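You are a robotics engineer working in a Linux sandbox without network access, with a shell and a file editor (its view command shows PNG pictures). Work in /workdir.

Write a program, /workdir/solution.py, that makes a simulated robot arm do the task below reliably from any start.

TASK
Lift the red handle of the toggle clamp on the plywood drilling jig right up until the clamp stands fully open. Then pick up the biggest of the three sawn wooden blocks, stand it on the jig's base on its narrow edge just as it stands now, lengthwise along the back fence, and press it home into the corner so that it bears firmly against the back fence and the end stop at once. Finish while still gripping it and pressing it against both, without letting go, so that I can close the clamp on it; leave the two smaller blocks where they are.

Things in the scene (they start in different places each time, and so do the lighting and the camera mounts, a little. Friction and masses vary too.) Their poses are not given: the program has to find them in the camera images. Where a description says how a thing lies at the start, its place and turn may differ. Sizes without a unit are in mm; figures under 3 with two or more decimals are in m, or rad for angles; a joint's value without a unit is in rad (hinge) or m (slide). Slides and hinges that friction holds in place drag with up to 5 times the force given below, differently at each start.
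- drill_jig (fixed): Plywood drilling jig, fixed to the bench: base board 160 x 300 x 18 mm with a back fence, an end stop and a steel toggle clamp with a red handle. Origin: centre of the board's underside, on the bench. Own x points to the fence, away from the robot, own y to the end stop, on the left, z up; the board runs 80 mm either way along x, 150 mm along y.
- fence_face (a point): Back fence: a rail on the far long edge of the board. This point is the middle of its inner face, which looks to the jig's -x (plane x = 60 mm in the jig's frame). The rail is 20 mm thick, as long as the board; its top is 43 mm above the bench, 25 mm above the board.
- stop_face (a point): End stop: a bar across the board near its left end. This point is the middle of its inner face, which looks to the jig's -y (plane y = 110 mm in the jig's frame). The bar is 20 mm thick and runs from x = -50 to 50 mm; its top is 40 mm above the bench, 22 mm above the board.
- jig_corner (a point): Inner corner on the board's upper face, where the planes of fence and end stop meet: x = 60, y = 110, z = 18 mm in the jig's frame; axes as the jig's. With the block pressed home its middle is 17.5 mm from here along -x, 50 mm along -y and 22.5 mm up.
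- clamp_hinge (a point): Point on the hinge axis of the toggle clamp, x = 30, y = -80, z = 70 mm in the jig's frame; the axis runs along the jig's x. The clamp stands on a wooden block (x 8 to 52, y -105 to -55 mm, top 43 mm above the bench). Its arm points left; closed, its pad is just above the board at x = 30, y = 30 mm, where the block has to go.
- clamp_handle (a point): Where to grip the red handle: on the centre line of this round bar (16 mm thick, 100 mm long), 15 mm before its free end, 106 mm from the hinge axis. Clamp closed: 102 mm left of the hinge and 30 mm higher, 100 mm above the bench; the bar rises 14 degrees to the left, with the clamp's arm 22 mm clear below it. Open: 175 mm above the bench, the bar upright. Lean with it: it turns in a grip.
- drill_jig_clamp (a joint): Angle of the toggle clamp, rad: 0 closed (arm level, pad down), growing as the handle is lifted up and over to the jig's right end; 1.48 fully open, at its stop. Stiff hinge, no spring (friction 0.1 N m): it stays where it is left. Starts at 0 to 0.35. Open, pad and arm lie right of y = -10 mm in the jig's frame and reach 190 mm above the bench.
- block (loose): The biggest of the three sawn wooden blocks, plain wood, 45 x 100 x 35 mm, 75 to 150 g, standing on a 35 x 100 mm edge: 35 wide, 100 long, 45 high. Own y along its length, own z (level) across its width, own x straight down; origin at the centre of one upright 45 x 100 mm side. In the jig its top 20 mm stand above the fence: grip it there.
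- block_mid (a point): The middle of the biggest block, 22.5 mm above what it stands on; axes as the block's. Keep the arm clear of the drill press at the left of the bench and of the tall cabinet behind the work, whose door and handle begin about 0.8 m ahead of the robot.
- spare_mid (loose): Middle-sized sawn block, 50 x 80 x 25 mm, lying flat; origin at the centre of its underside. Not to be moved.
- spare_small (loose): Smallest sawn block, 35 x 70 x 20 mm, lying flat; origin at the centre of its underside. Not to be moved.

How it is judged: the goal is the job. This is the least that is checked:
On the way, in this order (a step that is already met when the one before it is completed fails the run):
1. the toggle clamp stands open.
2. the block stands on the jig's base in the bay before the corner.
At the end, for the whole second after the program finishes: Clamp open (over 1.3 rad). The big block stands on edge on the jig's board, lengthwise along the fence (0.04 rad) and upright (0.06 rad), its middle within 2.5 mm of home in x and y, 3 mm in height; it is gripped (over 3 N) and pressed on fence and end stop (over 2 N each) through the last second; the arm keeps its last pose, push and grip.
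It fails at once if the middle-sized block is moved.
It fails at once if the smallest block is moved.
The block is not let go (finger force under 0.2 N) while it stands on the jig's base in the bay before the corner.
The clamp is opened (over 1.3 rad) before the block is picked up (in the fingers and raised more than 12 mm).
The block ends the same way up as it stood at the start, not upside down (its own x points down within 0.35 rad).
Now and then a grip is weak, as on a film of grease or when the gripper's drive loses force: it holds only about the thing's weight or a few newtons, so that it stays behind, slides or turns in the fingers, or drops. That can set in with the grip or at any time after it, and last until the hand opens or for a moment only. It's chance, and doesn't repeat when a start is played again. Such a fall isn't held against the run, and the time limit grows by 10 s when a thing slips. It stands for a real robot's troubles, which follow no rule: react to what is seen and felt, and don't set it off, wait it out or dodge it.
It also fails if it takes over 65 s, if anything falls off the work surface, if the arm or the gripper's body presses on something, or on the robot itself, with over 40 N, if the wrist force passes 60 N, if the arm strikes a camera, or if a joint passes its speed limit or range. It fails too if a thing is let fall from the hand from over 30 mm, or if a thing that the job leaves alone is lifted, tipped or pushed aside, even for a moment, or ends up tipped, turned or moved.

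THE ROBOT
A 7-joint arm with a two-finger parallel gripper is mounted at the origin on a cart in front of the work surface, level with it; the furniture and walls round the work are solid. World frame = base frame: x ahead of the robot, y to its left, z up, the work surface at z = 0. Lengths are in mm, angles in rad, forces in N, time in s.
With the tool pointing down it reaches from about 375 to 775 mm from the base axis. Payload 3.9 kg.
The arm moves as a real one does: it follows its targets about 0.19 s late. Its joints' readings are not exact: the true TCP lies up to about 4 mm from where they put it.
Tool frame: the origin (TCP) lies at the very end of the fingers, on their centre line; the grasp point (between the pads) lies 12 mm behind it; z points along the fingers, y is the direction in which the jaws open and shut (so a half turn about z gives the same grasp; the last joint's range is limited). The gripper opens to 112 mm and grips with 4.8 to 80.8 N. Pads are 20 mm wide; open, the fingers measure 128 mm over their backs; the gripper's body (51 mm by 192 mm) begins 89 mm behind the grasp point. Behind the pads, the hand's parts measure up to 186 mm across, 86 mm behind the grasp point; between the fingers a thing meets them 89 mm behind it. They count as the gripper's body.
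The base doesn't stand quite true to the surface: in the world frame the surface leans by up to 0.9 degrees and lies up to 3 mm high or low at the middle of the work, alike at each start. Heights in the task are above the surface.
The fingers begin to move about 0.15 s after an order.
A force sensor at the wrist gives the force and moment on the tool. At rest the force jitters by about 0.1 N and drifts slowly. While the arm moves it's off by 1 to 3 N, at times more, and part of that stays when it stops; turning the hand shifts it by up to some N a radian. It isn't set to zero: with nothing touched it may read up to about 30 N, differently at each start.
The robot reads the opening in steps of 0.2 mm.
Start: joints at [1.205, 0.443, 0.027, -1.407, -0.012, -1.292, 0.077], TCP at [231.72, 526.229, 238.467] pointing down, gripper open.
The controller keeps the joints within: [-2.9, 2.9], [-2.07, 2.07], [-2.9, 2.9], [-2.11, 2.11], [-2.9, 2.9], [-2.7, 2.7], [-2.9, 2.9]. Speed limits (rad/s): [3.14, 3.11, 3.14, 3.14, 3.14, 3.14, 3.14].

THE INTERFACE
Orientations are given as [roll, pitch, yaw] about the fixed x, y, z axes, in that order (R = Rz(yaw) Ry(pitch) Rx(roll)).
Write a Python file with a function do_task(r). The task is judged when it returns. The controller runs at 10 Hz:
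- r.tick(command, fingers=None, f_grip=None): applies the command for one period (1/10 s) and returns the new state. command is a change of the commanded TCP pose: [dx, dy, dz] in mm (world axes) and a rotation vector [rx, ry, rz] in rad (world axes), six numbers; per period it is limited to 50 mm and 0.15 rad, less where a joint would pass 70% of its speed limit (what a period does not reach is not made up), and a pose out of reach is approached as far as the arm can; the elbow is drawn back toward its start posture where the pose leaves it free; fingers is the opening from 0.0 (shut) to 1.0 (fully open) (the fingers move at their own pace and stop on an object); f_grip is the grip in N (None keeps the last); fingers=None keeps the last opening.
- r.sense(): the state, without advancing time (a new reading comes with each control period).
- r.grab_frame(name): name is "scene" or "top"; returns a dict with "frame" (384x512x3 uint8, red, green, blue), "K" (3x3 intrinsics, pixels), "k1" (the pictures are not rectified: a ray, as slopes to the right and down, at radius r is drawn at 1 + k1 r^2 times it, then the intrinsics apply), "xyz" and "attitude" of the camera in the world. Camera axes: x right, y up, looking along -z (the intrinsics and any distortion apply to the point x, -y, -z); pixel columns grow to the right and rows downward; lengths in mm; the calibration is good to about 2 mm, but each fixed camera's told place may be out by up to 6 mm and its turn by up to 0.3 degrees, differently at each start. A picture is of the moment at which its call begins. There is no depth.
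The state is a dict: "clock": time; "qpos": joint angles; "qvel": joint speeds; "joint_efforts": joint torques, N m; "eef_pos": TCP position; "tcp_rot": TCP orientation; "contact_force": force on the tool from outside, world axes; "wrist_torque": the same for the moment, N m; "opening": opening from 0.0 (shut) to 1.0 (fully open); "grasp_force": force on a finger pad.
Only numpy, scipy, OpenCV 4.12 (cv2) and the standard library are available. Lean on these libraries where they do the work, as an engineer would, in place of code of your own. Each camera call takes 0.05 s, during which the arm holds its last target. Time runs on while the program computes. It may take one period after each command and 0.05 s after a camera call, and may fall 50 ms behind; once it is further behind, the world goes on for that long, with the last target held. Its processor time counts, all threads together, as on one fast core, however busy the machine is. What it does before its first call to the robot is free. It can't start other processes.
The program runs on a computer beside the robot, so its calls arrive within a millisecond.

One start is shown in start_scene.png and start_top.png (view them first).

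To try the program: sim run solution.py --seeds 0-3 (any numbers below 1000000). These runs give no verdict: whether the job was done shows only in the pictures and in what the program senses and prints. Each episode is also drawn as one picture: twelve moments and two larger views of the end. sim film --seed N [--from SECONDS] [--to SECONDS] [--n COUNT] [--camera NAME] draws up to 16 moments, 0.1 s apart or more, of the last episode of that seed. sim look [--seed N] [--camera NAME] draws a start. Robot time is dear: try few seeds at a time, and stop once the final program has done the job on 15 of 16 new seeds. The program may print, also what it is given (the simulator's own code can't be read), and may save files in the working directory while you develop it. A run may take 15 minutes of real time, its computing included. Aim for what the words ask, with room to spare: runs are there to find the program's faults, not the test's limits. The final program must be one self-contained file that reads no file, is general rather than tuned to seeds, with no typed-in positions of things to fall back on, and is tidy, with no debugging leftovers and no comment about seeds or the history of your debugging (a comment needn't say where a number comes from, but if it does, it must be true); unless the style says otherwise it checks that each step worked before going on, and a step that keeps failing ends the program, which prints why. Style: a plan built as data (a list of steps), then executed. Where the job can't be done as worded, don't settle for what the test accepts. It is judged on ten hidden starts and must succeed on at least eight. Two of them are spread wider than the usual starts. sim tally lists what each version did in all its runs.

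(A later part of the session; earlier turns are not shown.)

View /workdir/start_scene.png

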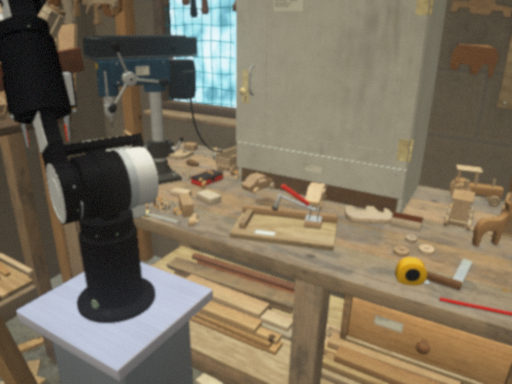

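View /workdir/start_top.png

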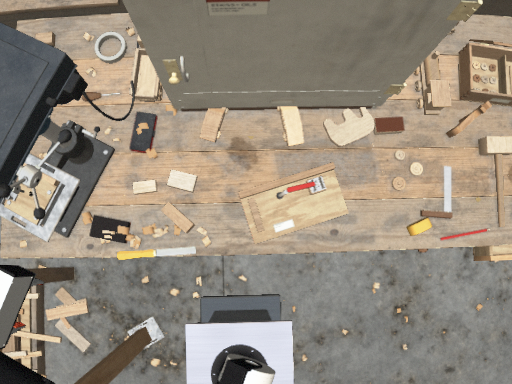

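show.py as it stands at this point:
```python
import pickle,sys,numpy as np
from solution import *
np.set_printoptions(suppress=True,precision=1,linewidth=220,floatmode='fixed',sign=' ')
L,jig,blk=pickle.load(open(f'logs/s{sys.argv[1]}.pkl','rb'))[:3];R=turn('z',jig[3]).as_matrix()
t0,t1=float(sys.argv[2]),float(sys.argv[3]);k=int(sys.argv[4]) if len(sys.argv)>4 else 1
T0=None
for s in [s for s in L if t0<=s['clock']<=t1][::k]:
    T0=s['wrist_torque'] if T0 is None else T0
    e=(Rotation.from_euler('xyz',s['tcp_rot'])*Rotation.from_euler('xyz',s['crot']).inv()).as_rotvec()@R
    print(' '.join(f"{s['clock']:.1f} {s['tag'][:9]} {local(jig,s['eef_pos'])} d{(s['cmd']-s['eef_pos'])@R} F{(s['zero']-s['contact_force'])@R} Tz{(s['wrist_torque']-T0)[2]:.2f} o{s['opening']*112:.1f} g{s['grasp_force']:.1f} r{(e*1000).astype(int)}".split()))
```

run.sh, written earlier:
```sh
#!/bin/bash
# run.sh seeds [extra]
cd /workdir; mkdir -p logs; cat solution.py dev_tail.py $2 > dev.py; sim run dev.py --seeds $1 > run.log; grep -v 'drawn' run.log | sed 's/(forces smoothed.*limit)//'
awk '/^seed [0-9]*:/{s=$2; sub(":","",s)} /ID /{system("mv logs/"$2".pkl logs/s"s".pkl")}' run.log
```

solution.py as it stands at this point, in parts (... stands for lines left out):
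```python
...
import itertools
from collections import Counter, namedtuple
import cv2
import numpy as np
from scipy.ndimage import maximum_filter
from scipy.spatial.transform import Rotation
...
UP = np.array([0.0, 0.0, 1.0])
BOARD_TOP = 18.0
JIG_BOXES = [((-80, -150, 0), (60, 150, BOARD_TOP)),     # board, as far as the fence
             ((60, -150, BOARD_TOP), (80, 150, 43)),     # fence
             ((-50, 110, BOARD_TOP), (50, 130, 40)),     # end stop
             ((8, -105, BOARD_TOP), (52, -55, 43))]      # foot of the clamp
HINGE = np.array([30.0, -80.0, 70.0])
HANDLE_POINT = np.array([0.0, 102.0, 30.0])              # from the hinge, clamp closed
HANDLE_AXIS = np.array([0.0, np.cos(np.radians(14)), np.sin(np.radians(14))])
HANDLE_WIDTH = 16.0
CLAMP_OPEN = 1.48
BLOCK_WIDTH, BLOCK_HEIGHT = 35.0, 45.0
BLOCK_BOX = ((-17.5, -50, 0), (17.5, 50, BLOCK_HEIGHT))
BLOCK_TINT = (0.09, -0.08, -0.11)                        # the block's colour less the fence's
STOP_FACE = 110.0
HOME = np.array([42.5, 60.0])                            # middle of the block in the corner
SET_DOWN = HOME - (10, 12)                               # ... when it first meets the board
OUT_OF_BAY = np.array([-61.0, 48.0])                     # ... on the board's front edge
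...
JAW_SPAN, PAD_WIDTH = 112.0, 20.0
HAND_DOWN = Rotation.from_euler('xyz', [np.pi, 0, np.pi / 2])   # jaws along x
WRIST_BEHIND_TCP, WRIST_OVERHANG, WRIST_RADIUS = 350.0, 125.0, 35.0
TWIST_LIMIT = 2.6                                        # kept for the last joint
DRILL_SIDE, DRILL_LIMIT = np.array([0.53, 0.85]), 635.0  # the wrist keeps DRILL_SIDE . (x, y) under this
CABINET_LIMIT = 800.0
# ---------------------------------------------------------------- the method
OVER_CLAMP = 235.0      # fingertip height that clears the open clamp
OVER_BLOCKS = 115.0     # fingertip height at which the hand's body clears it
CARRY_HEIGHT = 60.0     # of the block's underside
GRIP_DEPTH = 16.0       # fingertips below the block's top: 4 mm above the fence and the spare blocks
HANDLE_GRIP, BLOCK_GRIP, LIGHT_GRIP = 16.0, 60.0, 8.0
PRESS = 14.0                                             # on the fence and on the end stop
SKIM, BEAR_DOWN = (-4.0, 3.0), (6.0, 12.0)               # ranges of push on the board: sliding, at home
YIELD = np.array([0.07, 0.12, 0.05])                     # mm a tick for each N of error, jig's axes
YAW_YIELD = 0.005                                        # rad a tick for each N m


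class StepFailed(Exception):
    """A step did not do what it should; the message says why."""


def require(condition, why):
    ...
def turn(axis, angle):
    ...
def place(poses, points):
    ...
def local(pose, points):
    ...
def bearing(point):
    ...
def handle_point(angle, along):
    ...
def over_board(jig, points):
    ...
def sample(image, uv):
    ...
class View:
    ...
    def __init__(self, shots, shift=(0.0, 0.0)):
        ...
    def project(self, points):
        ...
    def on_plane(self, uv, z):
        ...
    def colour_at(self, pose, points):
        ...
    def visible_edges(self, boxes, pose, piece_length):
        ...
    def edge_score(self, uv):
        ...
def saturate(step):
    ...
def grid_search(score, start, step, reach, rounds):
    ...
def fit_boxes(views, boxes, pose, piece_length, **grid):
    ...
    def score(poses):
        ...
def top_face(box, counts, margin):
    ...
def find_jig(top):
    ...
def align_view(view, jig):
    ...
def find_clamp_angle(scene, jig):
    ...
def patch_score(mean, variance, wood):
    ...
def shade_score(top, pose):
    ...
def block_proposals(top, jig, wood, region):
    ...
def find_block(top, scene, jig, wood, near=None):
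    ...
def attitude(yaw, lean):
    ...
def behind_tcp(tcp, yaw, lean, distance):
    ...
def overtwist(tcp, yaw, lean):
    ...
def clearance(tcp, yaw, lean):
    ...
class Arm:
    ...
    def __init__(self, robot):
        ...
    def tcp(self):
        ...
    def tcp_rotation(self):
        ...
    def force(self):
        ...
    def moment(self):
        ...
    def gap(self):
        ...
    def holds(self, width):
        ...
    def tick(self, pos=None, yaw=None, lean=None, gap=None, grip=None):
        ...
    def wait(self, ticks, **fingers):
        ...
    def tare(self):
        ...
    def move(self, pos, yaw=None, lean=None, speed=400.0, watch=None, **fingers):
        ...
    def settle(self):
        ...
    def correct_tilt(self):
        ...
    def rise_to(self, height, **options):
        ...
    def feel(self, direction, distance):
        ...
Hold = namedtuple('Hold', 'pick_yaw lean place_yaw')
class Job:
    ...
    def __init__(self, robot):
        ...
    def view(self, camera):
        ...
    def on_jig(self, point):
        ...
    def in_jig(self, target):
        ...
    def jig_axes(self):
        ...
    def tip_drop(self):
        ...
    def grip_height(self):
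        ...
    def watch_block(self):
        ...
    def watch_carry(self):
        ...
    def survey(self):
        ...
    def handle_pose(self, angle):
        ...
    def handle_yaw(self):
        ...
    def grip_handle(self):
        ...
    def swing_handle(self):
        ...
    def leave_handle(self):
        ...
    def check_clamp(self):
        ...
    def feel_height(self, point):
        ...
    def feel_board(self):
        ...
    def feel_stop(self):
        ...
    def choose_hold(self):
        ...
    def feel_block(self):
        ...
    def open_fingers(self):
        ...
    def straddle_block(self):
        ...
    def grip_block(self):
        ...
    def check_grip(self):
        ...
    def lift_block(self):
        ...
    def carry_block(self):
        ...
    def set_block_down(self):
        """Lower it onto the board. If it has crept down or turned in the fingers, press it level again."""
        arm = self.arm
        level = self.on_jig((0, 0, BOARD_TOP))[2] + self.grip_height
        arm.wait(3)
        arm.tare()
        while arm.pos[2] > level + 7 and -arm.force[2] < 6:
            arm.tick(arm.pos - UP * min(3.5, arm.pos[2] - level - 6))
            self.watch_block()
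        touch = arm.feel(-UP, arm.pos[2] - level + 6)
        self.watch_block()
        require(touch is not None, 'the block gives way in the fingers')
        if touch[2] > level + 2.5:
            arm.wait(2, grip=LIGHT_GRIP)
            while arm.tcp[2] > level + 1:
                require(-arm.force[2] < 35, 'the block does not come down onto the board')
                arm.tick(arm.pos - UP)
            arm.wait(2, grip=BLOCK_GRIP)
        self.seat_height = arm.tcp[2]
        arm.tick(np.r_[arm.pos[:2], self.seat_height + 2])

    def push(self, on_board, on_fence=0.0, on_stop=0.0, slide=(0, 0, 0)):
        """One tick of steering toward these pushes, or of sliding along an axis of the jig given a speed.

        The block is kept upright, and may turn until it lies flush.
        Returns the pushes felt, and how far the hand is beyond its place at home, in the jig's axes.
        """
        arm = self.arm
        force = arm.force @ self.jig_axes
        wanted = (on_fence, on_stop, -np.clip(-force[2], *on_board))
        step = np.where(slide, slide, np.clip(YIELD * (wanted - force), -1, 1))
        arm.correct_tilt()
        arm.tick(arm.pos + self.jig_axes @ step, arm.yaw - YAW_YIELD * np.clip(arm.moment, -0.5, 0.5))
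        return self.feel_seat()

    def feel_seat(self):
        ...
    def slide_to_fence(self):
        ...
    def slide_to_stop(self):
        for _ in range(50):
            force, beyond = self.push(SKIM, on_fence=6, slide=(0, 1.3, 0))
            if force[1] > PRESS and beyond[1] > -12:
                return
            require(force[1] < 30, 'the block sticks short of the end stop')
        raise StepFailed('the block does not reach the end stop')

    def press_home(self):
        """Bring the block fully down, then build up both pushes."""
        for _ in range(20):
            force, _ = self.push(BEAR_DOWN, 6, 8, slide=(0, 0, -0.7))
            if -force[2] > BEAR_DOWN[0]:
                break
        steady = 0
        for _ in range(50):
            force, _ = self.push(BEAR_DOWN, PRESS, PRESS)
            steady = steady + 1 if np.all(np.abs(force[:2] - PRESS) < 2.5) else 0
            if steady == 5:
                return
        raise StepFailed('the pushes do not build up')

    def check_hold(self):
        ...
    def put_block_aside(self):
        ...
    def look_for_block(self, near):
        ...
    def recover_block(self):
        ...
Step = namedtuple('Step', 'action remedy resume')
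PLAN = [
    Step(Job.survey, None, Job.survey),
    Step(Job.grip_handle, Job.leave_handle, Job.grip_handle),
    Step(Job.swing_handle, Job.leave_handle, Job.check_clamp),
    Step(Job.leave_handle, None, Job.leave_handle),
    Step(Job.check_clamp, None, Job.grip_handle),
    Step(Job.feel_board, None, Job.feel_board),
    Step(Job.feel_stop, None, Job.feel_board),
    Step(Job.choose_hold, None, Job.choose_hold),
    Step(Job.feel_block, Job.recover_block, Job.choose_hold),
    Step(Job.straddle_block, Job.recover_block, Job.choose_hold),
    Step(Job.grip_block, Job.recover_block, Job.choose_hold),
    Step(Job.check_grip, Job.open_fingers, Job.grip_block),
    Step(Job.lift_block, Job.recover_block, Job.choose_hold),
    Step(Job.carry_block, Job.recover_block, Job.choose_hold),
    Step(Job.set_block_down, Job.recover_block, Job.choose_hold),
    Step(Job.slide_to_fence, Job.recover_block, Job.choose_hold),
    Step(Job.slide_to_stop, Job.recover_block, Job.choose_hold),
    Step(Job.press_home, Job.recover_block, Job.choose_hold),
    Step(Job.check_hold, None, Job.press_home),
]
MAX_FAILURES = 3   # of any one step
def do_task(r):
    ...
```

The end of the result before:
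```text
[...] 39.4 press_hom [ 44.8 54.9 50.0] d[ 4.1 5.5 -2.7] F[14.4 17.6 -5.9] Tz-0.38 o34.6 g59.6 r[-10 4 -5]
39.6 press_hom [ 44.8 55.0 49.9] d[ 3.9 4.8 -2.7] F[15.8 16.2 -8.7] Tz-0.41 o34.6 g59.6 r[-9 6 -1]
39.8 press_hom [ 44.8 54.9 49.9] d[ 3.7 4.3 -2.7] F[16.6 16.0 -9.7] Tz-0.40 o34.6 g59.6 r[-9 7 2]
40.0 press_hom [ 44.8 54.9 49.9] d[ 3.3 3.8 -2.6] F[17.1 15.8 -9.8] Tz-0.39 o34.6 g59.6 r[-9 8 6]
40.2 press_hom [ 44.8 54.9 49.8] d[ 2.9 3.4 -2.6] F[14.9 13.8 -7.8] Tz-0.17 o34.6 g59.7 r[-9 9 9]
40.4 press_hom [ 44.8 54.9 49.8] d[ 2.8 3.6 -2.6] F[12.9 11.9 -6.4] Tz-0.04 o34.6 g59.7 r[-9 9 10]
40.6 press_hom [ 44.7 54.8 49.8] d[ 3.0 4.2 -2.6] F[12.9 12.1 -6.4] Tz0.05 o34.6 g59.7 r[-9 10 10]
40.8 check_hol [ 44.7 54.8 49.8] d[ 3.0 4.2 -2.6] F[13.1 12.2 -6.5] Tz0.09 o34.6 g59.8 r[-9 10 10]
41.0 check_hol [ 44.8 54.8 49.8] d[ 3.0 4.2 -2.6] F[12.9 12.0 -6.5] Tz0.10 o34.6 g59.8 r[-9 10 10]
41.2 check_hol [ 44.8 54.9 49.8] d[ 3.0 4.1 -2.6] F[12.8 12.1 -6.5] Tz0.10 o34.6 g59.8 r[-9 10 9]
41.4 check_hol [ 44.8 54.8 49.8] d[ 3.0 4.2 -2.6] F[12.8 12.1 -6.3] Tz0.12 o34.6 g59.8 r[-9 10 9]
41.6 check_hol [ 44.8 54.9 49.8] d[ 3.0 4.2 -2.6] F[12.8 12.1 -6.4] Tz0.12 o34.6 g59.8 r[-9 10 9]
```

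```bash
cd /workdir; sed -i 's/YAW_YIELD = 0.005/YAW_YIELD = 0.003/' solution.py; for s in 5 8 10 23; do ./run.sh $s; done
```

```text
seed 5: ran (42.73 s, 0.93 s of it while the program computed)
  peaks : {'wrist_N': 27.5, 'joint_speed': 0.35}
  printed:
    Done: the clamp is open and the block is held against the fence and the end stop.
    ID a8d053 jig [ 483.44 -211.84    0.      0.09] block [677.   165.     0.    -0.51] off [2.99 0.33 2.38] clamp 1.48 hold [-0.51  0.    0.09]
    end [0.52 2.92 0.9 ] F [ 14.    11.7  -11.42] dz 0.23 M 0.3 dyaw 0.025 grip 60.0 roterr mrad [-0.22  2.16 -8.72] maxq [1.2  0.87 0.29 1.85 0.21 1.53 2.23]
1 run
seed 8: ran (41.58 s, 1.27 s of it while the program computed)
  peaks : {'wrist_N': 34.06, 'joint_speed': 0.49}
  printed:
    Done: the clamp is open and the block is held against the fence and the end stop.
    ID c9342c jig [ 496.15 -180.4     0.      0.25] block [502.   149.     0.    -0.82] off [2.36 4.87 2.66] clamp 1.48 hold [-0.82  0.    0.25]
    end [1.37 1.85 0.72] F [ 13.08  10.07 -10.48] dz 0.11 M 0.22 dyaw -0.007 grip 59.6 roterr mrad [ 0.29  2.16 -5.95] maxq [1.2  0.68 0.27 1.88 0.12 1.57 2.3 ]
1 run
seed 10: ran (47.43 s, 1.13 s of it while the program computed)
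  peaks : {'wrist_N': 28.26, 'joint_speed': 0.37}
  printed:
    check_hold failed: the block has ridden up off the board
    check_hold failed: the block has ridden up off the board
    check_hold failed: the block has ridden up off the board
    Giving up: check_hold keeps failing
    ID 2e773b jig [ 523.35 -284.36    0.      0.05] block [600.5  258.5    0.     0.11] off [ 2.37 -3.4   2.37] clamp 1.48 hold [ 0.11  0.08 -3.09]
    end [0.9  2.12 5.86] F [14.06 12.85 -8.14] dz 5.48 M 0.04 dyaw 0.016 grip 60.0 roterr mrad [ 0.46  2.09 -4.97] maxq [1.2  0.84 0.49 1.77 0.31 1.72 2.21]
    grip_handle@1.4 swing_handle@7.3 leave_handle@12.0 feel_board@13.1 feel_stop@18.1 feel_block@20.0 straddle_block@25.5 grip_block@27.4 lift_block@28.5 carry_block@29.9 set_block_down@33.6 slide_to_fence@36.1 slide_to_stop@37.7 press_home@39.9 check_hold@41.7 press_home@42.7 check_hold@43.5 press_home@44.5 check_hold@45.1
1 run
seed 23: ran (43.96 s, 1.16 s of it while the program computed)
  peaks : {'wrist_N': 27.44, 'joint_speed': 0.37}
  printed:
    Done: the clamp is open and the block is held against the fence and the end stop.
    ID 316f82 jig [ 546.68 -258.12    0.      0.04] block [498.5 202.5   0.    0.7] off [2.54 6.48 2.84] clamp 1.48 hold [0.7  0.   0.04]
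    end [ 0.34 -1.57  0.62] F [ 13.7   14.79 -13.17] dz 0.2 M -0.07 dyaw 0.004 grip 59.8 roterr mrad [ 0.26  1.84 -6.56] maxq [1.2  0.81 0.26 1.75 0.15 1.67 2.14]
1 run
```

```bash
cd /workdir; python3 show.py 10 35.4 43; python3 show.py 5 35 42 2; python3 - <<'E'
import pickle,numpy as np
for s in (5,8,10,23,14,19):
    L=pickle.load(open(f'logs/s{s}.pkl','rb'))[0];d={}
    for l in L: d[l['tag']]=max(d.get(l['tag'],0),round(np.linalg.norm(l['zero']-l['contact_force'])))
    print(s,d)
E
```

```text
35.4 set_block [ 35.1 44.7 57.4] d[-0.4 -0.3 -3.4] F[ 0.2 0.3 0.0] Tz0.00 o34.6 g60.0 r[-1 0 0]
35.5 set_block [ 35.0 44.7 55.8] d[-0.3 -0.3 -2.8] F[ 0.4 -0.2 -0.2] Tz-0.02 o34.6 g60.0 r[-1 0 0]
35.6 set_block [ 34.8 44.7 54.2] d[-0.1 -0.3 -2.2] F[-0.1 0.3 -0.4] Tz-0.02 o34.6 g60.0 r[-1 0 0]
35.7 set_block [ 34.6 44.8 52.7] d[ 0.1 -0.3 -1.7] F[ 0.1 0.1 -0.2] Tz-0.01 o34.6 g60.0 r[-1 1 0]
35.8 set_block [ 34.5 44.9 51.3] d[ 0.2 -0.4 -1.3] F[ 0.1 0.1 -0.8] Tz-0.03 o34.6 g60.0 r[ 0 2 0]
35.9 set_block [ 34.4 44.3 50.6] d[ 0.3 0.1 -1.5] F[ 3.6 -3.6 -22.7] Tz-0.04 o34.6 g60.0 r[-1 2 0]
36.0 set_block [ 34.8 44.0 50.6] d[-0.1 0.4 2.0] F[ 3.6 -3.7 -27.3] Tz-0.07 o34.6 g60.0 r[-2 3 0]
36.1 slide_to_ [ 34.8 44.0 50.6] d[ 0.9 0.9 2.9] F[ 1.6 -0.8 -16.2] Tz-0.04 o34.6 g60.0 r[-2 3 0]
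36.2 slide_to_ [ 35.0 44.1 50.7] d[ 1.7 0.9 3.5] F[ 2.3 0.0 -10.4] Tz0.00 o34.6 g60.0 r[-2 3 0]
36.3 slide_to_ [ 35.7 44.1 50.8] d[ 2.0 0.9 3.7] F[ 1.8 0.6 -8.0] Tz0.02 o34.6 g60.0 r[-2 3 0]
36.4 slide_to_ [ 36.3 44.2 50.9] d[ 2.3 0.7 3.9] F[ 1.5 1.2 -7.3] Tz0.03 o34.6 g60.0 r[-2 3 0]
36.5 slide_to_ [ 36.8 44.3 50.9] d[ 2.9 0.6 4.2] F[ 1.7 1.6 -8.4] Tz0.01 o34.6 g60.0 r[-2 3 0]
36.6 slide_to_ [ 36.8 44.2 50.8] d[ 3.9 0.4 4.5] F[ 1.6 1.8 -9.9] Tz0.00 o34.6 g60.0 r[-2 5 0]
36.7 slide_to_ [ 36.8 44.2 50.8] d[ 4.9 0.2 4.9] F[ 2.5 1.6 -10.0] Tz0.02 o34.6 g60.0 r[-2 6 0]
36.8 slide_to_ [ 37.7 44.3 50.8] d[ 5.0 -0.1 5.2] F[ 1.6 1.2 -8.0] Tz0.01 o34.6 g60.0 r[-1 7 0]
36.9 slide_to_ [ 38.7 44.5 50.9] d[ 5.0 -0.4 5.4] F[ 1.8 0.7 -7.1] Tz0.01 o34.6 g60.0 r[-1 7 0]
37.0 slide_to_ [ 39.6 44.5 50.9] d[ 5.0 -0.5 5.5] F[ 1.2 0.8 -5.8] Tz0.01 o34.6 g60.0 r[ 0 7 0]
37.1 slide_to_ [ 40.9 44.9 51.4] d[ 4.8 -1.0 5.2] F[ 0.4 0.5 -0.4] Tz-0.01 o34.6 g60.0 r[ 0 7 0]
37.2 slide_to_ [ 43.0 45.1 52.9] d[ 3.6 -1.2 3.7] F[ 0.2 -0.3 -0.2] Tz-0.01 o34.6 g60.0 r[ 0 5 0]
37.3 slide_to_ [ 45.0 44.6 54.8] d[ 2.7 -0.8 1.8] F[ 0.1 -0.1 -0.4] Tz-0.01 o34.6 g60.0 r[ 0 3 0]
37.4 slide_to_ [ 45.2 44.5 55.7] d[ 3.5 -0.6 0.9] F[ 3.0 -0.2 0.5] Tz0.07 o34.6 g60.0 r[ 0 4 0]
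37.5 slide_to_ [ 45.3 44.5 55.9] d[ 4.4 -0.6 0.7] F[ 6.2 -0.5 1.1] Tz0.15 o34.6 g60.0 r[ 0 6 0]
37.6 slide_to_ [ 45.4 44.5 56.0] d[ 5.3 -0.5 0.6] F[ 8.1 -0.3 1.7] Tz0.19 o34.6 g60.0 r[ 0 8 0]
37.7 slide_to_ [ 45.5 44.4 56.1] d[ 5.1 0.8 0.5] F[ 9.8 -0.2 1.2] Tz0.21 o34.6 g60.0 r[ 0 9 0]
37.8 slide_to_ [ 45.5 44.4 55.9] d[ 4.8 2.2 0.7] F[11.6 0.7 -1.4] Tz0.22 o34.6 g60.1 r[ 0 11 -1]
37.9 slide_to_ [ 45.6 44.5 56.4] d[ 4.3 3.3 0.2] F[ 14.8 1.1 1.9] Tz0.25 o34.6 g60.1 r[ 0 12 -1]
38.0 slide_to_ [ 45.6 44.9 57.1] d[ 3.6 4.3 -0.5] F[ 13.2 2.5 1.6] Tz0.20 o34.6 g60.1 r[-1 12 -2]
38.1 slide_to_ [ 45.6 46.2 57.8] d[ 3.2 4.3 -1.2] F[11.1 2.8 -0.2] Tz0.16 o34.6 g60.0 r[-1 12 -3]
38.2 slide_to_ [ 45.6 47.5 58.1] d[ 2.8 4.3 -1.5] F[ 9.7 2.8 -0.1] Tz0.12 o34.6 g60.0 r[-1 11 -3]
38.3 slide_to_ [ 45.6 48.8 58.3] d[ 2.5 4.3 -1.7] F[ 9.6 2.6 -0.2] Tz0.09 o34.6 g60.0 r[-1 10 -3]
38.4 slide_to_ [ 45.6 50.0 58.3] d[ 2.3 4.4 -1.7] F[ 8.7 2.7 -0.3] Tz0.07 o34.6 g60.0 r[-1 9 -3]
38.5 slide_to_ [ 45.6 51.1 58.4] d[ 2.2 4.5 -1.8] F[ 8.0 2.3 -0.2] Tz0.03 o34.6 g60.0 r[-1 8 -3]
38.6 slide_to_ [ 45.5 52.2 58.4] d[ 2.0 4.7 -1.8] F[ 7.6 2.3 -0.3] Tz0.02 o34.6 g60.0 r[-1 7 -4]
38.7 slide_to_ [ 45.5 53.2 58.5] d[ 1.9 5.0 -1.9] F[ 6.9 2.1 0.4] Tz0.01 o34.6 g60.0 r[-1 6 -4]
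38.8 slide_to_ [ 45.5 54.2 58.6] d[ 1.9 5.4 -1.9] F[ 6.4 1.6 -0.0] Tz0.01 o34.6 g60.0 r[-1 6 -5]
38.9 slide_to_ [ 45.5 55.1 58.6] d[ 1.9 5.8 -2.0] F[ 5.8 1.5 -0.1] Tz0.02 o34.6 g60.0 r[-1 5 -5]
39.0 slide_to_ [ 45.5 55.9 58.7] d[ 1.9 6.2 -2.0] F[ 5.4 1.4 0.2] Tz0.03 o34.6 g60.0 r[-1 4 -6]
39.1 slide_to_ [ 45.4 56.7 58.7] d[ 2.0 6.7 -2.1] F[ 5.4 1.5 -0.3] Tz0.05 o34.6 g60.0 r[-1 4 -7]
39.2 slide_to_ [ 45.5 57.5 58.8] d[ 2.0 7.3 -2.2] F[ 5.2 1.3 -0.3] Tz0.06 o34.6 g60.0 r[-1 3 -8]
39.3 slide_to_ [ 45.4 58.5 58.6] d[ 2.1 7.6 -2.0] F[ 5.5 4.2 -0.9] Tz0.09 o34.6 g60.0 r[-2 3 -8]
39.4 slide_to_ [ 45.4 58.6 58.8] d[ 2.1 8.7 -2.2] F[ 5.2 5.9 0.1] Tz0.05 o34.6 g60.0 r[-4 2 -8]
39.5 slide_to_ [ 45.4 58.8 59.0] d[ 2.2 9.9 -2.4] F[ 5.4 8.3 0.4] Tz0.05 o34.6 g60.0 r[-6 2 -8]
39.6 slide_to_ [ 45.4 58.9 59.3] d[ 2.2 11.1 -2.6] F[ 5.5 10.5 1.0] Tz0.05 o34.6 g60.0 r[-7 1 -9]
39.7 slide_to_ [ 45.5 59.0 59.5] d[ 2.2 12.2 -2.9] F[ 5.2 13.0 1.8] Tz0.05 o34.6 g60.0 r[-9 1 -9]
39.8 slide_to_ [ 45.5 59.1 59.7] d[ 2.3 13.4 -3.0] F[ 5.0 14.9 2.0] Tz0.06 o34.6 g60.0 r[-11 0 -10]
39.9 press_hom [ 45.5 59.3 59.8] d[ 2.4 12.5 -3.9] F[ 5.2 17.1 2.5] Tz0.04 o34.6 g60.0 r[-12 0 -10]
40.0 press_hom [ 45.5 59.3 59.9] d[ 2.4 11.5 -4.7] F[ 7.4 19.0 0.6] Tz-0.12 o34.6 g60.0 r[-14 0 -10]
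40.1 press_hom [ 45.5 59.3 59.8] d[ 2.2 10.4 -5.3] F[10.4 20.5 -1.7] Tz-0.40 o34.6 g60.0 r[-16 0 -9]
40.2 press_hom [ 45.6 59.3 59.8] d[ 1.9 9.4 -6.0] F[13.6 18.9 -6.0] Tz-0.53 o34.6 g60.0 r[-17 0 -8]
40.3 press_hom [ 45.6 59.1 59.6] d[ 1.9 9.0 -5.8] F[12.4 17.9 -6.1] Tz-0.41 o34.6 g60.0 r[-16 0 -8]
40.4 press_hom [ 45.5 59.0 59.3] d[ 2.1 8.7 -5.5] F[11.5 17.3 -7.5] Tz-0.37 o34.6 g60.0 r[-16 -1 -8]
40.5 press_hom [ 45.5 58.9 59.1] d[ 2.2 8.3 -5.3] F[10.3 17.4 -7.7] Tz-0.32 o34.6 g60.0 r[-15 -1 -7]
40.6 press_hom [ 45.5 58.9 58.9] d[ 2.5 8.0 -5.1] F[ 9.1 17.2 -7.8] Tz-0.24 o34.6 g60.0 r[-15 -1 -7]
40.7 press_hom [ 45.5 58.9 58.8] d[ 2.8 7.6 -5.0] F[ 8.8 16.7 -5.4] Tz-0.26 o34.6 g60.0 r[-14 -2 -7]
40.8 press_hom [ 45.6 58.9 58.8] d[ 3.2 7.3 -5.1] F[ 8.8 16.6 -0.8] Tz-0.23 o34.6 g60.0 r[-14 -1 -7]
40.9 press_hom [ 45.6 58.9 58.9] d[ 3.6 6.9 -5.4] F[ 9.1 16.1 1.9] Tz-0.23 o34.6 g60.0 r[-13 -1 -6]
41.0 press_hom [ 45.5 58.9 59.0] d[ 3.9 6.7 -5.9] F[ 10.0 15.6 4.0] Tz-0.25 o34.6 g60.0 r[-12 -1 -6]
41.1 press_hom [ 45.6 59.0 59.1] d[ 4.2 6.4 -6.5] F[ 10.6 15.3 4.9] Tz-0.27 o34.6 g60.0 r[-12 0 -6]
41.2 press_hom [ 45.6 58.9 59.1] d[ 4.4 6.3 -7.0] F[12.6 13.2 -1.6] Tz-0.34 o34.6 g60.0 r[-11 0 -5]
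41.3 press_hom [ 45.6 58.9 58.9] d[ 4.4 6.5 -7.1] F[13.3 12.8 -3.5] Tz-0.39 o34.6 g60.0 r[-11 0 -5]
41.4 press_hom [ 45.6 58.8 58.7] d[ 4.5 6.7 -7.0] F[14.0 12.4 -5.3] Tz-0.39 o34.6 g60.0 r[-11 1 -4]
41.5 press_hom [ 45.6 58.8 58.7] d[ 4.5 6.9 -7.0] F[14.7 12.4 -6.1] Tz-0.36 o34.6 g60.0 r[-11 1 -4]
41.6 press_hom [ 45.6 58.8 58.6] d[ 4.4 7.1 -6.9] F[15.7 12.3 -6.3] Tz-0.33 o34.6 g60.0 r[-11 1 -4]
41.7 check_hol [ 45.7 58.8 58.6] d[ 4.4 7.1 -7.0] F[15.9 12.3 -6.5] Tz-0.29 o34.6 g60.0 r[-11 2 -4]
41.8 check_hol [ 45.6 58.8 58.6] d[ 4.4 7.1 -6.9] F[16.0 12.6 -6.5] Tz-0.27 o34.6 g60.0 r[-11 2 -4]
41.9 check_hol [ 45.7 58.7 58.6] d[ 4.4 7.1 -6.9] F[16.9 12.2 -7.1] Tz-0.28 o34.6 g60.0 r[-11 2 -4]
42.0 check_hol [ 45.7 58.7 58.5] d[ 4.4 7.1 -6.9] F[16.6 12.3 -6.9] Tz-0.27 o34.6 g60.0 r[-11 2 -4]
42.1 check_hol [ 45.7 58.7 58.5] d[ 4.4 7.1 -6.8] F[17.3 12.1 -7.2] Tz-0.27 o34.6 g60.0 r[-11 3 -4]
42.2 check_hol [ 45.7 58.7 58.5] d[ 4.4 7.1 -6.8] F[16.9 12.3 -7.0] Tz-0.29 o34.6 g60.0 r[-11 3 -4]
42.3 check_hol [ 45.7 58.7 58.4] d[ 4.4 7.2 -6.7] F[17.0 11.9 -7.3] Tz-0.27 o34.6 g60.0 r[-11 3 -4]
42.4 check_hol [ 45.7 58.7 58.4] d[ 4.4 7.2 -6.7] F[17.9 11.8 -7.7] Tz-0.29 o34.6 g60.0 r[-11 3 -5]
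42.5 check_hol [ 45.7 58.7 58.4] d[ 4.4 7.2 -6.7] F[17.4 11.9 -8.0] Tz-0.28 o34.6 g60.0 r[-11 3 -4]
42.6 check_hol [ 45.7 58.7 58.3] d[ 4.4 7.2 -6.6] F[17.9 11.8 -7.6] Tz-0.30 o34.6 g60.0 r[-11 3 -5]
42.7 press_hom [ 45.7 58.7 58.3] d[ 3.6 6.7 -7.3] F[17.9 11.8 -8.1] Tz-0.29 o34.6 g60.0 r[-11 3 -4]
42.8 press_hom [ 45.7 58.6 58.3] d[ 3.3 7.0 -7.3] F[18.0 11.0 -7.4] Tz-0.27 o34.6 g60.1 r[-11 4 -5]
42.9 press_hom [ 45.7 58.6 58.2] d[ 3.0 7.4 -7.2] F[16.8 11.4 -7.7] Tz-0.25 o34.6 g60.0 r[-11 4 -5]
35.0 slide_to_ [ 38.5 48.7 53.1] d[ 2.0 -0.6 -0.4] F[ 0.3 -0.4 0.2] Tz0.00 o34.6 g60.0 r[ 1 0 0]
35.2 slide_to_ [ 40.8 48.5 53.5] d[ 1.7 -0.3 -0.9] F[ 0.4 0.2 0.4] Tz0.02 o34.6 g60.0 r[ 1 0 0]
35.4 slide_to_ [ 42.9 48.5 53.3] d[ 1.6 -0.4 -0.6] F[ 0.1 0.0 0.1] Tz0.01 o34.6 g60.0 r[ 1 0 1]
35.6 slide_to_ [ 44.9 48.4 53.3] d[ 1.6 -0.3 -0.6] F[ 0.3 0.1 0.1] Tz0.01 o34.6 g60.0 r[ 1 0 0]
35.8 slide_to_ [ 45.5 48.4 53.1] d[ 3.0 -0.3 -0.4] F[ 4.1 0.2 -0.7] Tz0.17 o34.6 g60.0 r[ 1 2 0]
36.0 slide_to_ [ 45.7 48.4 52.7] d[ 4.9 -0.3 -0.1] F[ 8.1 -0.0 -1.7] Tz0.36 o34.6 g60.0 r[ 2 7 0]
36.2 slide_to_ [ 45.8 48.5 52.5] d[ 4.4 2.2 0.2] F[ 9.6 2.1 -1.2] Tz0.39 o34.6 g60.0 r[ 2 10 -1]
36.4 slide_to_ [ 45.9 49.5 52.6] d[ 3.7 3.8 0.1] F[12.4 2.8 -0.4] Tz0.50 o34.6 g60.0 r[ 1 12 -1]
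36.6 slide_to_ [ 45.9 52.6 51.8] d[ 2.9 3.4 0.9] F[ 9.2 2.0 -0.3] Tz0.36 o34.6 g60.0 r[ 3 15 -1]
36.8 slide_to_ [ 45.9 55.4 50.3] d[ 2.5 3.1 2.3] F[ 8.6 2.9 -8.5] Tz0.28 o34.6 g60.0 r[ 3 15 -1]
37.0 slide_to_ [ 45.9 57.3 50.3] d[ 2.2 3.8 2.8] F[ 7.1 2.7 -4.6] Tz0.24 o34.6 g60.0 r[ 2 14 -1]
37.2 slide_to_ [ 46.0 60.4 50.4] d[ 2.1 3.3 2.8] F[ 6.4 2.1 -3.0] Tz0.18 o34.6 g60.0 r[ 3 14 -1]
37.4 slide_to_ [ 45.9 62.9 50.3] d[ 2.1 3.5 2.8] F[ 6.4 6.3 -0.6] Tz0.16 o34.6 g60.0 r[ 3 13 -1]
37.6 slide_to_ [ 45.9 63.0 50.6] d[ 2.1 5.9 2.6] F[ 6.0 11.5 -0.2] Tz0.27 o34.6 g60.0 r[ 0 11 -3]
37.8 press_hom [ 45.9 63.2 50.9] d[ 2.1 6.3 1.6] F[ 6.0 16.7 0.5] Tz0.31 o34.6 g60.0 r[-2 10 -5]
38.0 press_hom [ 46.0 63.1 50.9] d[ 2.0 4.3 0.2] F[ 6.7 15.9 -0.4] Tz0.32 o34.6 g60.0 r[-3 9 -7]
38.2 press_hom [ 45.9 63.2 50.9] d[ 1.9 2.5 -1.2] F[ 7.6 15.3 -1.1] Tz-0.23 o34.6 g60.0 r[-4 9 -5]
38.4 press_hom [ 45.9 63.1 50.9] d[ 1.7 0.8 -2.6] F[ 8.0 14.1 -2.2] Tz-0.57 o34.6 g60.0 r[-5 8 -1]
38.6 press_hom [ 45.9 63.0 50.3] d[ 1.5 -0.2 -3.5] F[ 7.7 10.7 -4.9] Tz-0.35 o34.6 g60.0 r[-3 7 0]
38.8 press_hom [ 45.8 62.9 50.1] d[ 1.7 0.2 -3.7] F[ 8.7 8.2 -19.3] Tz-0.21 o34.6 g60.0 r[-3 6 2]
39.0 press_hom [ 45.9 62.9 50.1] d[ 2.3 1.9 -2.6] F[ 12.3 4.3 -24.8] Tz-0.12 o34.6 g60.0 r[-2 5 2]
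39.2 press_hom [ 45.9 62.9 50.1] d[ 2.5 3.9 -1.5] F[ 11.8 3.8 -20.2] Tz0.14 o34.6 g60.0 r[-2 4 0]
39.4 press_hom [ 45.9 62.9 50.2] d[ 2.9 5.8 -1.0] F[ 8.9 10.9 -7.6] Tz0.41 o34.6 g60.0 r[-3 3 -1]
39.6 press_hom [ 45.9 63.0 50.3] d[ 3.6 6.1 -1.2] F[ 9.3 14.9 -3.3] Tz0.45 o34.6 g60.0 r[-4 3 -4]
39.8 press_hom [ 46.0 63.0 50.3] d[ 4.2 5.8 -1.5] F[11.0 15.8 -5.4] Tz0.45 o34.6 g60.0 r[-4 4 -7]
40.0 press_hom [ 46.0 63.0 50.3] d[ 4.5 5.4 -1.5] F[12.8 15.5 -8.0] Tz0.44 o34.6 g60.0 r[-3 5 -9]
40.2 press_hom [ 46.0 63.0 50.3] d[ 4.7 5.0 -1.5] F[13.7 15.1 -9.1] Tz0.16 o34.6 g60.0 r[ -3 6 -10]
40.4 check_hol [ 46.0 63.0 50.3] d[ 4.7 4.9 -1.5] F[14.1 14.9 -9.5] Tz-0.08 o34.6 g60.0 r[ -3 7 -10]
40.6 check_hol [ 46.0 63.0 50.3] d[ 4.7 4.9 -1.5] F[14.3 14.8 -9.9] Tz-0.19 o34.6 g60.0 r[-3 7 -9]
40.8 check_hol [ 46.0 63.0 50.3] d[ 4.7 4.9 -1.5] F[ 14.5 14.6 -10.2] Tz-0.23 o34.6 g60.0 r[-3 8 -9]
41.0 check_hol [ 46.0 63.0 50.3] d[ 4.7 4.9 -1.5] F[ 14.0 11.8 -10.9] Tz-0.24 o34.6 g60.0 r[-3 8 -9]
41.2 check_hol [ 46.0 63.0 50.3] d[ 4.7 4.9 -1.5] F[ 14.0 11.8 -11.4] Tz-0.27 o34.6 g60.0 r[-3 8 -8]
5 {'grip_handle': 10, 'swing_handle': 19, 'leave_handle': 18, 'feel_board': 20, 'feel_stop': 6, 'feel_block': 23, 'straddle_block': 1, 'grip_block': 4, 'lift_block': 10, 'carry_block': 3, 'set_block_down': 12, 'slide_to_fence': 8, 'slide_to_stop': 16, 'press_home': 28, 'check_hold': 23}
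8 {'grip_handle': 10, 'swing_handle': 16, 'leave_handle': 19, 'feel_board': 12, 'feel_stop': 6, 'feel_block': 34, 'straddle_block': 1, 'grip_block': 15, 'lift_block': 20, 'carry_block': 3, 'set_block_down': 13, 'slide_to_fence': 9, 'slide_to_stop': 19, 'press_home': 28, 'check_hold': 23}
10 {'grip_handle': 6, 'swing_handle': 15, 'leave_handle': 19, 'feel_board': 16, 'feel_stop': 8, 'feel_block': 13, 'straddle_block': 1, 'grip_block': 1, 'lift_block': 2, 'carry_block': 3, 'set_block_down': 28, 'slide_to_fence': 16, 'slide_to_stop': 16, 'press_home': 24, 'check_hold': 23}
23 {'grip_handle': 8, 'swing_handle': 17, 'leave_handle': 19, 'feel_board': 11, 'feel_stop': 7, 'feel_block': 13, 'straddle_block': 1, 'grip_block': 5, 'lift_block': 5, 'carry_block': 3, 'set_block_down': 24, 'slide_to_fence': 30, 'slide_to_stop': 16, 'press_home': 26, 'check_hold': 24}
14 {'grip_handle': 3, 'swing_handle': 16, 'leave_handle': 20, 'feel_board': 14, 'feel_stop': 10, 'feel_block': 14, 'straddle_block': 1, 'grip_block': 2, 'lift_block': 3, 'carry_block': 2, 'set_block_down': 13, 'slide_to_fence': 13, 'slide_to_stop': 18, 'press_home': 26, 'check_hold': 19}
19 {'grip_handle': 13, 'swing_handle': 26, 'leave_handle': 20, 'feel_board': 14, 'feel_stop': 8, 'feel_block': 10, 'straddle_block': 1, 'grip_block': 0, 'lift_block': 2, 'carry_block': 2, 'set_block_down': 13, 'slide_to_fence': 8, 'slide_to_stop': 18, 'press_home': 29, 'check_hold': 23}
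```

```bash
cd /workdir; python3 - <<'E'
s=open('solution.py').read()
def rep(a,b):
    global s
    assert s.count(a)==1,a
    s=s.replace(a,b)
rep("SKIM, BEAR_DOWN = (-4.0, 3.0), (6.0, 12.0)  ","SKIM, BEAR_DOWN = (1.0, 9.0), (6.0, 12.0)   ")
rep("self.seat_height + 2])","self.seat_height + 0.5])")
rep("""        wanted = (on_fence, on_stop, -np.clip(-force[2], *on_board))
""","""        extra = np.clip(6 * (arm.tcp[2] - self.seat_height - 0.7), 0, 14)   # to bring a lifted block down
        wanted = (on_fence, on_stop, -np.clip(-force[2], *(extra + np.array(on_board))))
""")
rep("The block is kept upright, and may","The block is kept upright and on the board, and may")
a=s.index('        """Bring the block fully down'); b=s.index("        steady = 0\n")
s=s[:a]+s[b:]
rep("""            force, _ = self.push(BEAR_DOWN, PRESS, PRESS)
            steady = steady + 1 if np.all(np.abs(force[:2] - PRESS) < 2.5) else 0
""","""            force, beyond = self.push(BEAR_DOWN, PRESS, PRESS)
            steady = steady + 1 if np.all(np.abs(force[:2] - PRESS) < 2.5) and beyond[2] < 1.3 else 0
""")
rep("""        raise StepFailed('the pushes do not build up')""","""        raise StepFailed('the block does not settle in the corner')""")
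rep("        for _ in range(50):\n            force, beyond = self.push(BEAR","        for _ in range(70):\n            force, beyond = self.push(BEAR")
open('solution.py','w').write(s)
E
python3 show.py 8 23.3 25.6; ./run.sh 10; python3 show.py 10 35.6 45 2
```

```text
23.4 feel_bloc [ 90.9 321.8 57.6] d[ 0.2 -0.2 -0.9] F[ 0.0 -0.1 0.3] Tz0.00 o0.5 g0.0 r[ 0 1 0]
23.5 feel_bloc [ 91.2 321.9 57.4] d[-0.0 -0.2 -1.8] F[-0.3 -0.2 0.2] Tz0.01 o0.5 g0.0 r[ 0 0 0]
23.6 feel_bloc [ 91.3 321.9 56.9] d[-0.1 -0.2 -2.2] F[-0.1 0.1 0.1] Tz0.01 o0.5 g0.0 r[ 0 0 0]
23.7 feel_bloc [ 91.5 322.0 56.3] d[-0.3 -0.3 -2.6] F[-0.1 0.1 0.3] Tz0.01 o0.5 g0.0 r[ 0 -1 0]
23.8 feel_bloc [ 91.6 322.0 55.7] d[-0.4 -0.3 -3.0] F[-0.2 0.1 0.3] Tz-0.00 o0.5 g0.0 r[ 0 -2 0]
23.9 feel_bloc [ 91.8 322.0 55.1] d[-0.7 -0.3 -3.5] F[ 0.1 0.3 0.5] Tz-0.00 o0.5 g0.0 r[ 0 -3 0]
24.0 feel_bloc [ 92.0 322.1 54.6] d[-0.8 -0.4 -3.9] F[-0.0 0.2 0.2] Tz0.01 o0.5 g0.0 r[ 1 -3 0]
24.1 feel_bloc [ 92.3 322.1 54.1] d[-1.1 -0.4 -4.4] F[-0.2 0.4 0.4] Tz0.01 o0.5 g0.0 r[ 1 -4 0]
24.2 feel_bloc [ 92.5 322.1 53.6] d[-1.3 -0.4 -4.9] F[-0.0 0.4 0.2] Tz0.02 o0.5 g0.0 r[ 1 -5 0]
24.3 feel_bloc [ 92.5 322.1 52.5] d[-1.3 -0.4 -4.8] F[-0.3 0.2 0.2] Tz0.02 o0.5 g0.0 r[ 1 -5 0]
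24.4 feel_bloc [ 92.0 322.1 50.6] d[-0.8 -0.4 -3.9] F[ 0.2 -0.3 0.6] Tz0.00 o0.5 g0.0 r[ 1 -3 0]
24.5 feel_bloc [ 91.8 322.0 49.2] d[-0.6 -0.3 -3.5] F[ 3.1 -1.4 -20.0] Tz0.01 o0.5 g10.1 r[ 0 -2 0]
24.6 feel_bloc [ 91.8 322.0 49.1] d[-0.6 -0.3 1.5] F[ 7.3 -2.3 -29.4] Tz0.01 o0.5 g14.8 r[ 0 -2 0]
24.7 feel_bloc [ 91.8 322.0 49.1] d[-0.7 -0.3 3.5] F[ 6.6 -2.9 -33.3] Tz0.01 o0.5 g16.8 r[ 0 -1 0]
24.8 feel_bloc [ 91.8 322.0 49.2] d[-0.6 -0.3 5.5] F[ 1.8 -1.6 -16.6] Tz0.01 o0.5 g8.4 r[ 0 -1 0]
24.9 feel_bloc [ 91.6 321.9 49.3] d[-0.4 -0.2 7.3] F[-1.4 0.1 -1.6] Tz0.01 o0.5 g0.7 r[ 0 0 0]
25.0 feel_bloc [ 89.7 321.6 50.4] d[ 1.5 0.1 8.3] F[-0.6 -0.2 0.6] Tz0.00 o0.5 g0.0 r[ 0 4 0]
25.1 straddle_ [ 88.9 321.4 53.2] d[ 2.3 0.3 5.5] F[-0.6 -0.2 0.6] Tz0.01 o0.5 g0.0 r[ 0 5 0]
25.2 straddle_ [ 89.0 321.5 55.8] d[ 2.2 0.2 2.9] F[ 0.1 -0.1 0.5] Tz0.01 o3.1 g0.0 r[ 0 3 0]
25.3 straddle_ [ 90.1 321.7 57.6] d[ 1.1 0.0 1.1] F[-1.1 -0.0 -0.1] Tz0.00 o14.0 g0.0 r[ 0 1 0]
25.4 straddle_ [ 90.7 321.8 58.5] d[ 0.4 -0.1 0.2] F[-0.4 0.2 0.3] Tz0.01 o26.3 g0.0 r[ 0 0 0]
25.5 straddle_ [ 91.0 321.9 58.8] d[ 0.2 -0.2 -0.2] F[-0.2 -0.1 0.6] Tz-0.00 o38.8 g0.0 r[ 0 0 0]
25.6 straddle_ [ 91.2 321.9 59.0] d[-0.0 -0.2 -0.4] F[-0.1 0.3 0.5] Tz0.02 o51.1 g0.0 r[ 0 0 0]
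seed 10: ran (47.09 s, 0.99 s of it while the program computed)
  peaks : {'wrist_N': 27.17, 'joint_speed': 0.37}
  printed:
    check_grip failed: the grip is weak
    check_grip failed: the grip is weak
    Done: the clamp is open and the block is held against the fence and the end stop.
    ID 2e773b jig [ 523.35 -284.36    0.      0.05] block [600.5  258.5    0.     0.11] off [ 2.37 -3.4   2.37] clamp 1.48 hold [ 0.11  0.08 -3.09]
    end [0.88 1.75 0.76] F [ 18.12  11.6  -12.49] dz 0.68 M 0.17 dyaw 0.021 grip 60.0 roterr mrad [ 1.18  2.07 -7.64] maxq [1.2  0.84 0.49 1.77 0.31 1.73 2.21]
    grip_handle@1.3 swing_handle@7.2 leave_handle@11.9 feel_board@13.0 feel_stop@18.0 feel_block@19.9 straddle_block@25.4 grip_block@27.3 open_fingers@28.4 grip_block@29.0 open_fingers@30.1 grip_block@30.7 lift_block@31.8 carry_block@33.2 set_block_down@36.9 slide_to_fence@39.4 slide_to_stop@41.1 press_home@43.3 check_hold@44.8
1 run
35.7 carry_blo [ 56.1 182.9 100.0] d[ -5.8 -34.2 -4.5] F[-1.7 -1.3 -0.5] Tz0.00 o34.6 g60.0 r[ 0 -10 105]
35.9 carry_blo [ 50.9 148.4 100.0] d[ -5.3 -31.0 -4.5] F[-1.5 -0.1 0.6] Tz-0.03 o34.6 g60.0 r[ 0 -10 96]
36.1 carry_blo [ 46.2 117.3 100.0] d[ -4.6 -26.9 -4.4] F[-2.2 -0.7 -0.4] Tz-0.04 o34.6 g60.0 r[ 0 -9 85]
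36.3 carry_blo [ 42.2 90.7 100.0] d[ -3.8 -21.8 -4.4] F[-0.8 -1.0 -0.4] Tz-0.02 o34.6 g60.0 r[ 0 -9 70]
36.5 carry_blo [ 39.1 69.7 100.1] d[ -3.0 -16.0 -4.6] F[-1.5 -1.2 0.9] Tz-0.02 o34.6 g60.0 r[ 0 -12 49]
36.7 carry_blo [ 35.5 52.2 101.2] d[-0.7 -6.6 -5.6] F[-2.1 0.2 -0.1] Tz0.00 o34.6 g60.0 r[ -2 -12 26]
36.9 set_block [ 34.7 45.2 99.9] d[ 0.0 -0.7 -4.4] F[-1.4 -0.2 -0.1] Tz0.02 o34.6 g60.0 r[-2 -8 7]
37.1 set_block [ 34.8 44.9 95.6] d[-0.1 -0.5 -0.1] F[-1.9 -0.3 -0.0] Tz0.01 o34.6 g60.0 r[ 0 0 0]
37.3 set_block [ 34.8 45.2 94.1] d[-0.1 -0.8 1.4] F[-1.0 -0.7 -0.3] Tz0.01 o34.6 g60.0 r[ 0 5 0]
37.5 set_block [ 35.0 44.8 94.2] d[-0.3 -0.3 -5.7] F[-0.4 0.1 -0.5] Tz0.02 o34.6 g60.0 r[-1 1 0]
37.7 set_block [ 34.9 44.8 88.5] d[-0.2 -0.3 -6.9] F[-0.8 -0.2 0.1] Tz0.01 o34.6 g60.0 r[-1 0 0]
37.9 set_block [ 34.9 44.8 81.8] d[-0.2 -0.3 -7.3] F[-0.4 -0.3 -0.1] Tz0.02 o34.6 g60.0 r[-1 0 0]
38.1 set_block [ 35.2 44.7 75.7] d[-0.5 -0.2 -8.2] F[-0.1 0.1 0.3] Tz0.02 o34.6 g60.0 r[-1 -1 0]
38.3 set_block [ 35.7 44.6 70.1] d[-1.0 -0.1 -9.6] F[-0.1 -0.2 0.4] Tz0.03 o34.6 g60.0 r[-2 -3 0]
38.5 set_block [ 35.8 44.5 63.4] d[-1.1 -0.1 -7.3] F[ 0.1 -0.2 0.2] Tz0.02 o34.6 g60.0 r[-2 -4 0]
38.7 set_block [ 35.1 44.7 57.4] d[-0.4 -0.3 -3.4] F[-0.4 0.1 0.7] Tz0.02 o34.6 g60.0 r[-1 0 0]
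38.9 set_block [ 34.8 44.8 54.2] d[-0.1 -0.3 -2.2] F[-0.3 -0.1 0.0] Tz0.01 o34.6 g60.0 r[-1 0 0]
39.1 set_block [ 34.4 44.8 51.3] d[ 0.3 -0.3 -1.3] F[ 0.0 -0.2 -0.2] Tz0.01 o34.6 g60.0 r[-1 2 0]
39.3 set_block [ 34.6 44.1 50.1] d[ 0.1 0.4 0.7] F[ 3.6 -3.6 -24.6] Tz-0.02 o34.6 g60.0 r[-1 3 0]
39.5 slide_to_ [ 34.8 44.1 50.2] d[ 1.9 1.2 1.9] F[ 2.7 -1.1 -16.1] Tz0.01 o34.6 g60.0 r[-2 3 0]
39.7 slide_to_ [ 36.0 44.0 50.2] d[ 2.6 1.3 2.5] F[ 2.5 0.7 -12.9] Tz0.04 o34.6 g60.0 r[-3 4 0]
39.9 slide_to_ [ 37.3 44.0 50.2] d[ 3.4 1.1 2.9] F[ 3.1 0.6 -15.8] Tz0.02 o34.6 g60.0 r[-3 4 0]
40.1 slide_to_ [ 38.0 44.1 50.2] d[ 4.7 1.0 3.7] F[ 3.0 0.9 -15.3] Tz-0.00 o34.6 g60.0 r[-3 5 -1]
40.3 slide_to_ [ 40.0 44.3 50.3] d[ 4.7 0.5 4.2] F[ 1.7 1.0 -11.7] Tz0.02 o34.6 g60.0 r[-2 5 0]
40.5 slide_to_ [ 41.9 44.6 50.4] d[ 4.8 0.0 4.3] F[ 1.3 0.7 -8.8] Tz0.05 o34.6 g60.0 r[-1 6 0]
40.7 slide_to_ [ 44.0 44.8 50.5] d[ 4.7 -0.3 4.2] F[ 1.1 0.2 -6.4] Tz0.05 o34.6 g60.0 r[ 0 5 0]
40.9 slide_to_ [ 45.1 45.1 51.0] d[ 5.5 -0.8 3.6] F[ 4.4 0.8 0.6] Tz0.14 o34.6 g60.0 r[ 0 8 0]
41.1 slide_to_ [ 45.3 45.1 51.3] d[ 6.3 0.4 3.0] F[ 8.9 0.3 0.8] Tz0.24 o34.6 g60.0 r[ 1 12 0]
41.3 slide_to_ [ 45.5 45.2 51.5] d[ 5.5 2.9 2.5] F[ 15.5 1.4 1.6] Tz0.33 o34.6 g60.1 r[ 0 16 -1]
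41.5 slide_to_ [ 45.5 47.1 52.4] d[ 4.5 3.6 0.9] F[ 10.2 2.8 0.1] Tz0.21 o34.6 g60.0 r[ 0 16 -3]
41.7 slide_to_ [ 45.5 49.5 52.0] d[ 3.9 3.9 0.4] F[ 8.4 2.6 -0.0] Tz0.18 o34.6 g60.0 r[ 0 14 -3]
41.9 slide_to_ [ 45.5 51.6 51.3] d[ 3.7 4.3 0.4] F[ 7.3 2.1 -0.1] Tz0.14 o34.6 g60.0 r[ 0 12 -4]
42.1 slide_to_ [ 45.4 53.4 51.0] d[ 3.6 5.2 0.6] F[ 6.4 2.2 -1.3] Tz0.11 o34.6 g60.0 r[ 0 10 -5]
42.3 slide_to_ [ 45.4 55.0 51.0] d[ 3.6 6.2 0.6] F[ 5.6 1.9 -1.4] Tz0.10 o34.6 g60.0 r[ 0 8 -7]
42.5 slide_to_ [ 45.3 56.6 51.0] d[ 3.7 7.1 0.6] F[ 4.7 1.7 -1.1] Tz0.09 o34.6 g60.0 r[ 0 7 -8]
42.7 slide_to_ [ 45.4 58.2 51.1] d[ 3.8 8.2 0.4] F[ 4.8 4.0 -0.4] Tz0.14 o34.6 g60.0 r[-1 7 -9]
42.9 slide_to_ [ 45.4 58.3 51.5] d[ 4.0 10.6 -0.2] F[ 4.8 9.1 0.2] Tz0.16 o34.6 g60.0 r[ -5 6 -10]
43.1 slide_to_ [ 45.4 58.5 51.8] d[ 4.1 13.1 -0.9] F[ 4.7 13.9 -0.0] Tz0.16 o34.6 g60.0 r[ -8 5 -11]
43.3 press_hom [ 45.5 58.6 51.9] d[ 4.8 14.1 -2.0] F[ 5.1 18.2 -1.0] Tz0.14 o34.6 g60.0 r[-12 4 -12]
43.5 press_hom [ 45.5 58.6 51.9] d[ 5.8 12.7 -2.9] F[11.8 21.3 -4.8] Tz-0.24 o34.6 g60.0 r[-15 4 -11]
43.7 press_hom [ 45.5 58.6 51.8] d[ 6.0 10.9 -3.5] F[ 12.0 22.7 -10.0] Tz-0.41 o34.6 g60.0 r[-17 5 -10]
43.9 press_hom [ 45.5 58.5 51.6] d[ 6.3 9.2 -3.4] F[12.1 18.9 -8.6] Tz-0.33 o34.6 g60.0 r[-16 5 -10]
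44.1 press_hom [ 45.5 58.5 51.6] d[ 6.5 8.2 -3.6] F[12.8 15.9 -5.2] Tz-0.37 o34.6 g60.0 r[-14 6 -9]
44.3 press_hom [ 45.5 58.5 51.5] d[ 6.7 7.9 -4.0] F[13.7 14.8 -4.5] Tz-0.28 o34.6 g60.0 r[-12 6 -8]
44.5 press_hom [ 45.5 58.4 51.4] d[ 6.7 7.8 -4.3] F[14.3 14.7 -5.2] Tz-0.22 o34.6 g60.0 r[-11 6 -8]
44.7 press_hom [ 45.6 58.3 51.3] d[ 6.6 7.8 -4.5] F[15.3 13.4 -6.9] Tz-0.32 o34.6 g60.0 r[-10 6 -8]
44.9 check_hol [ 45.6 58.3 51.2] d[ 6.6 7.8 -4.4] F[16.2 12.8 -8.6] Tz-0.45 o34.6 g60.0 r[-10 7 -7]
```

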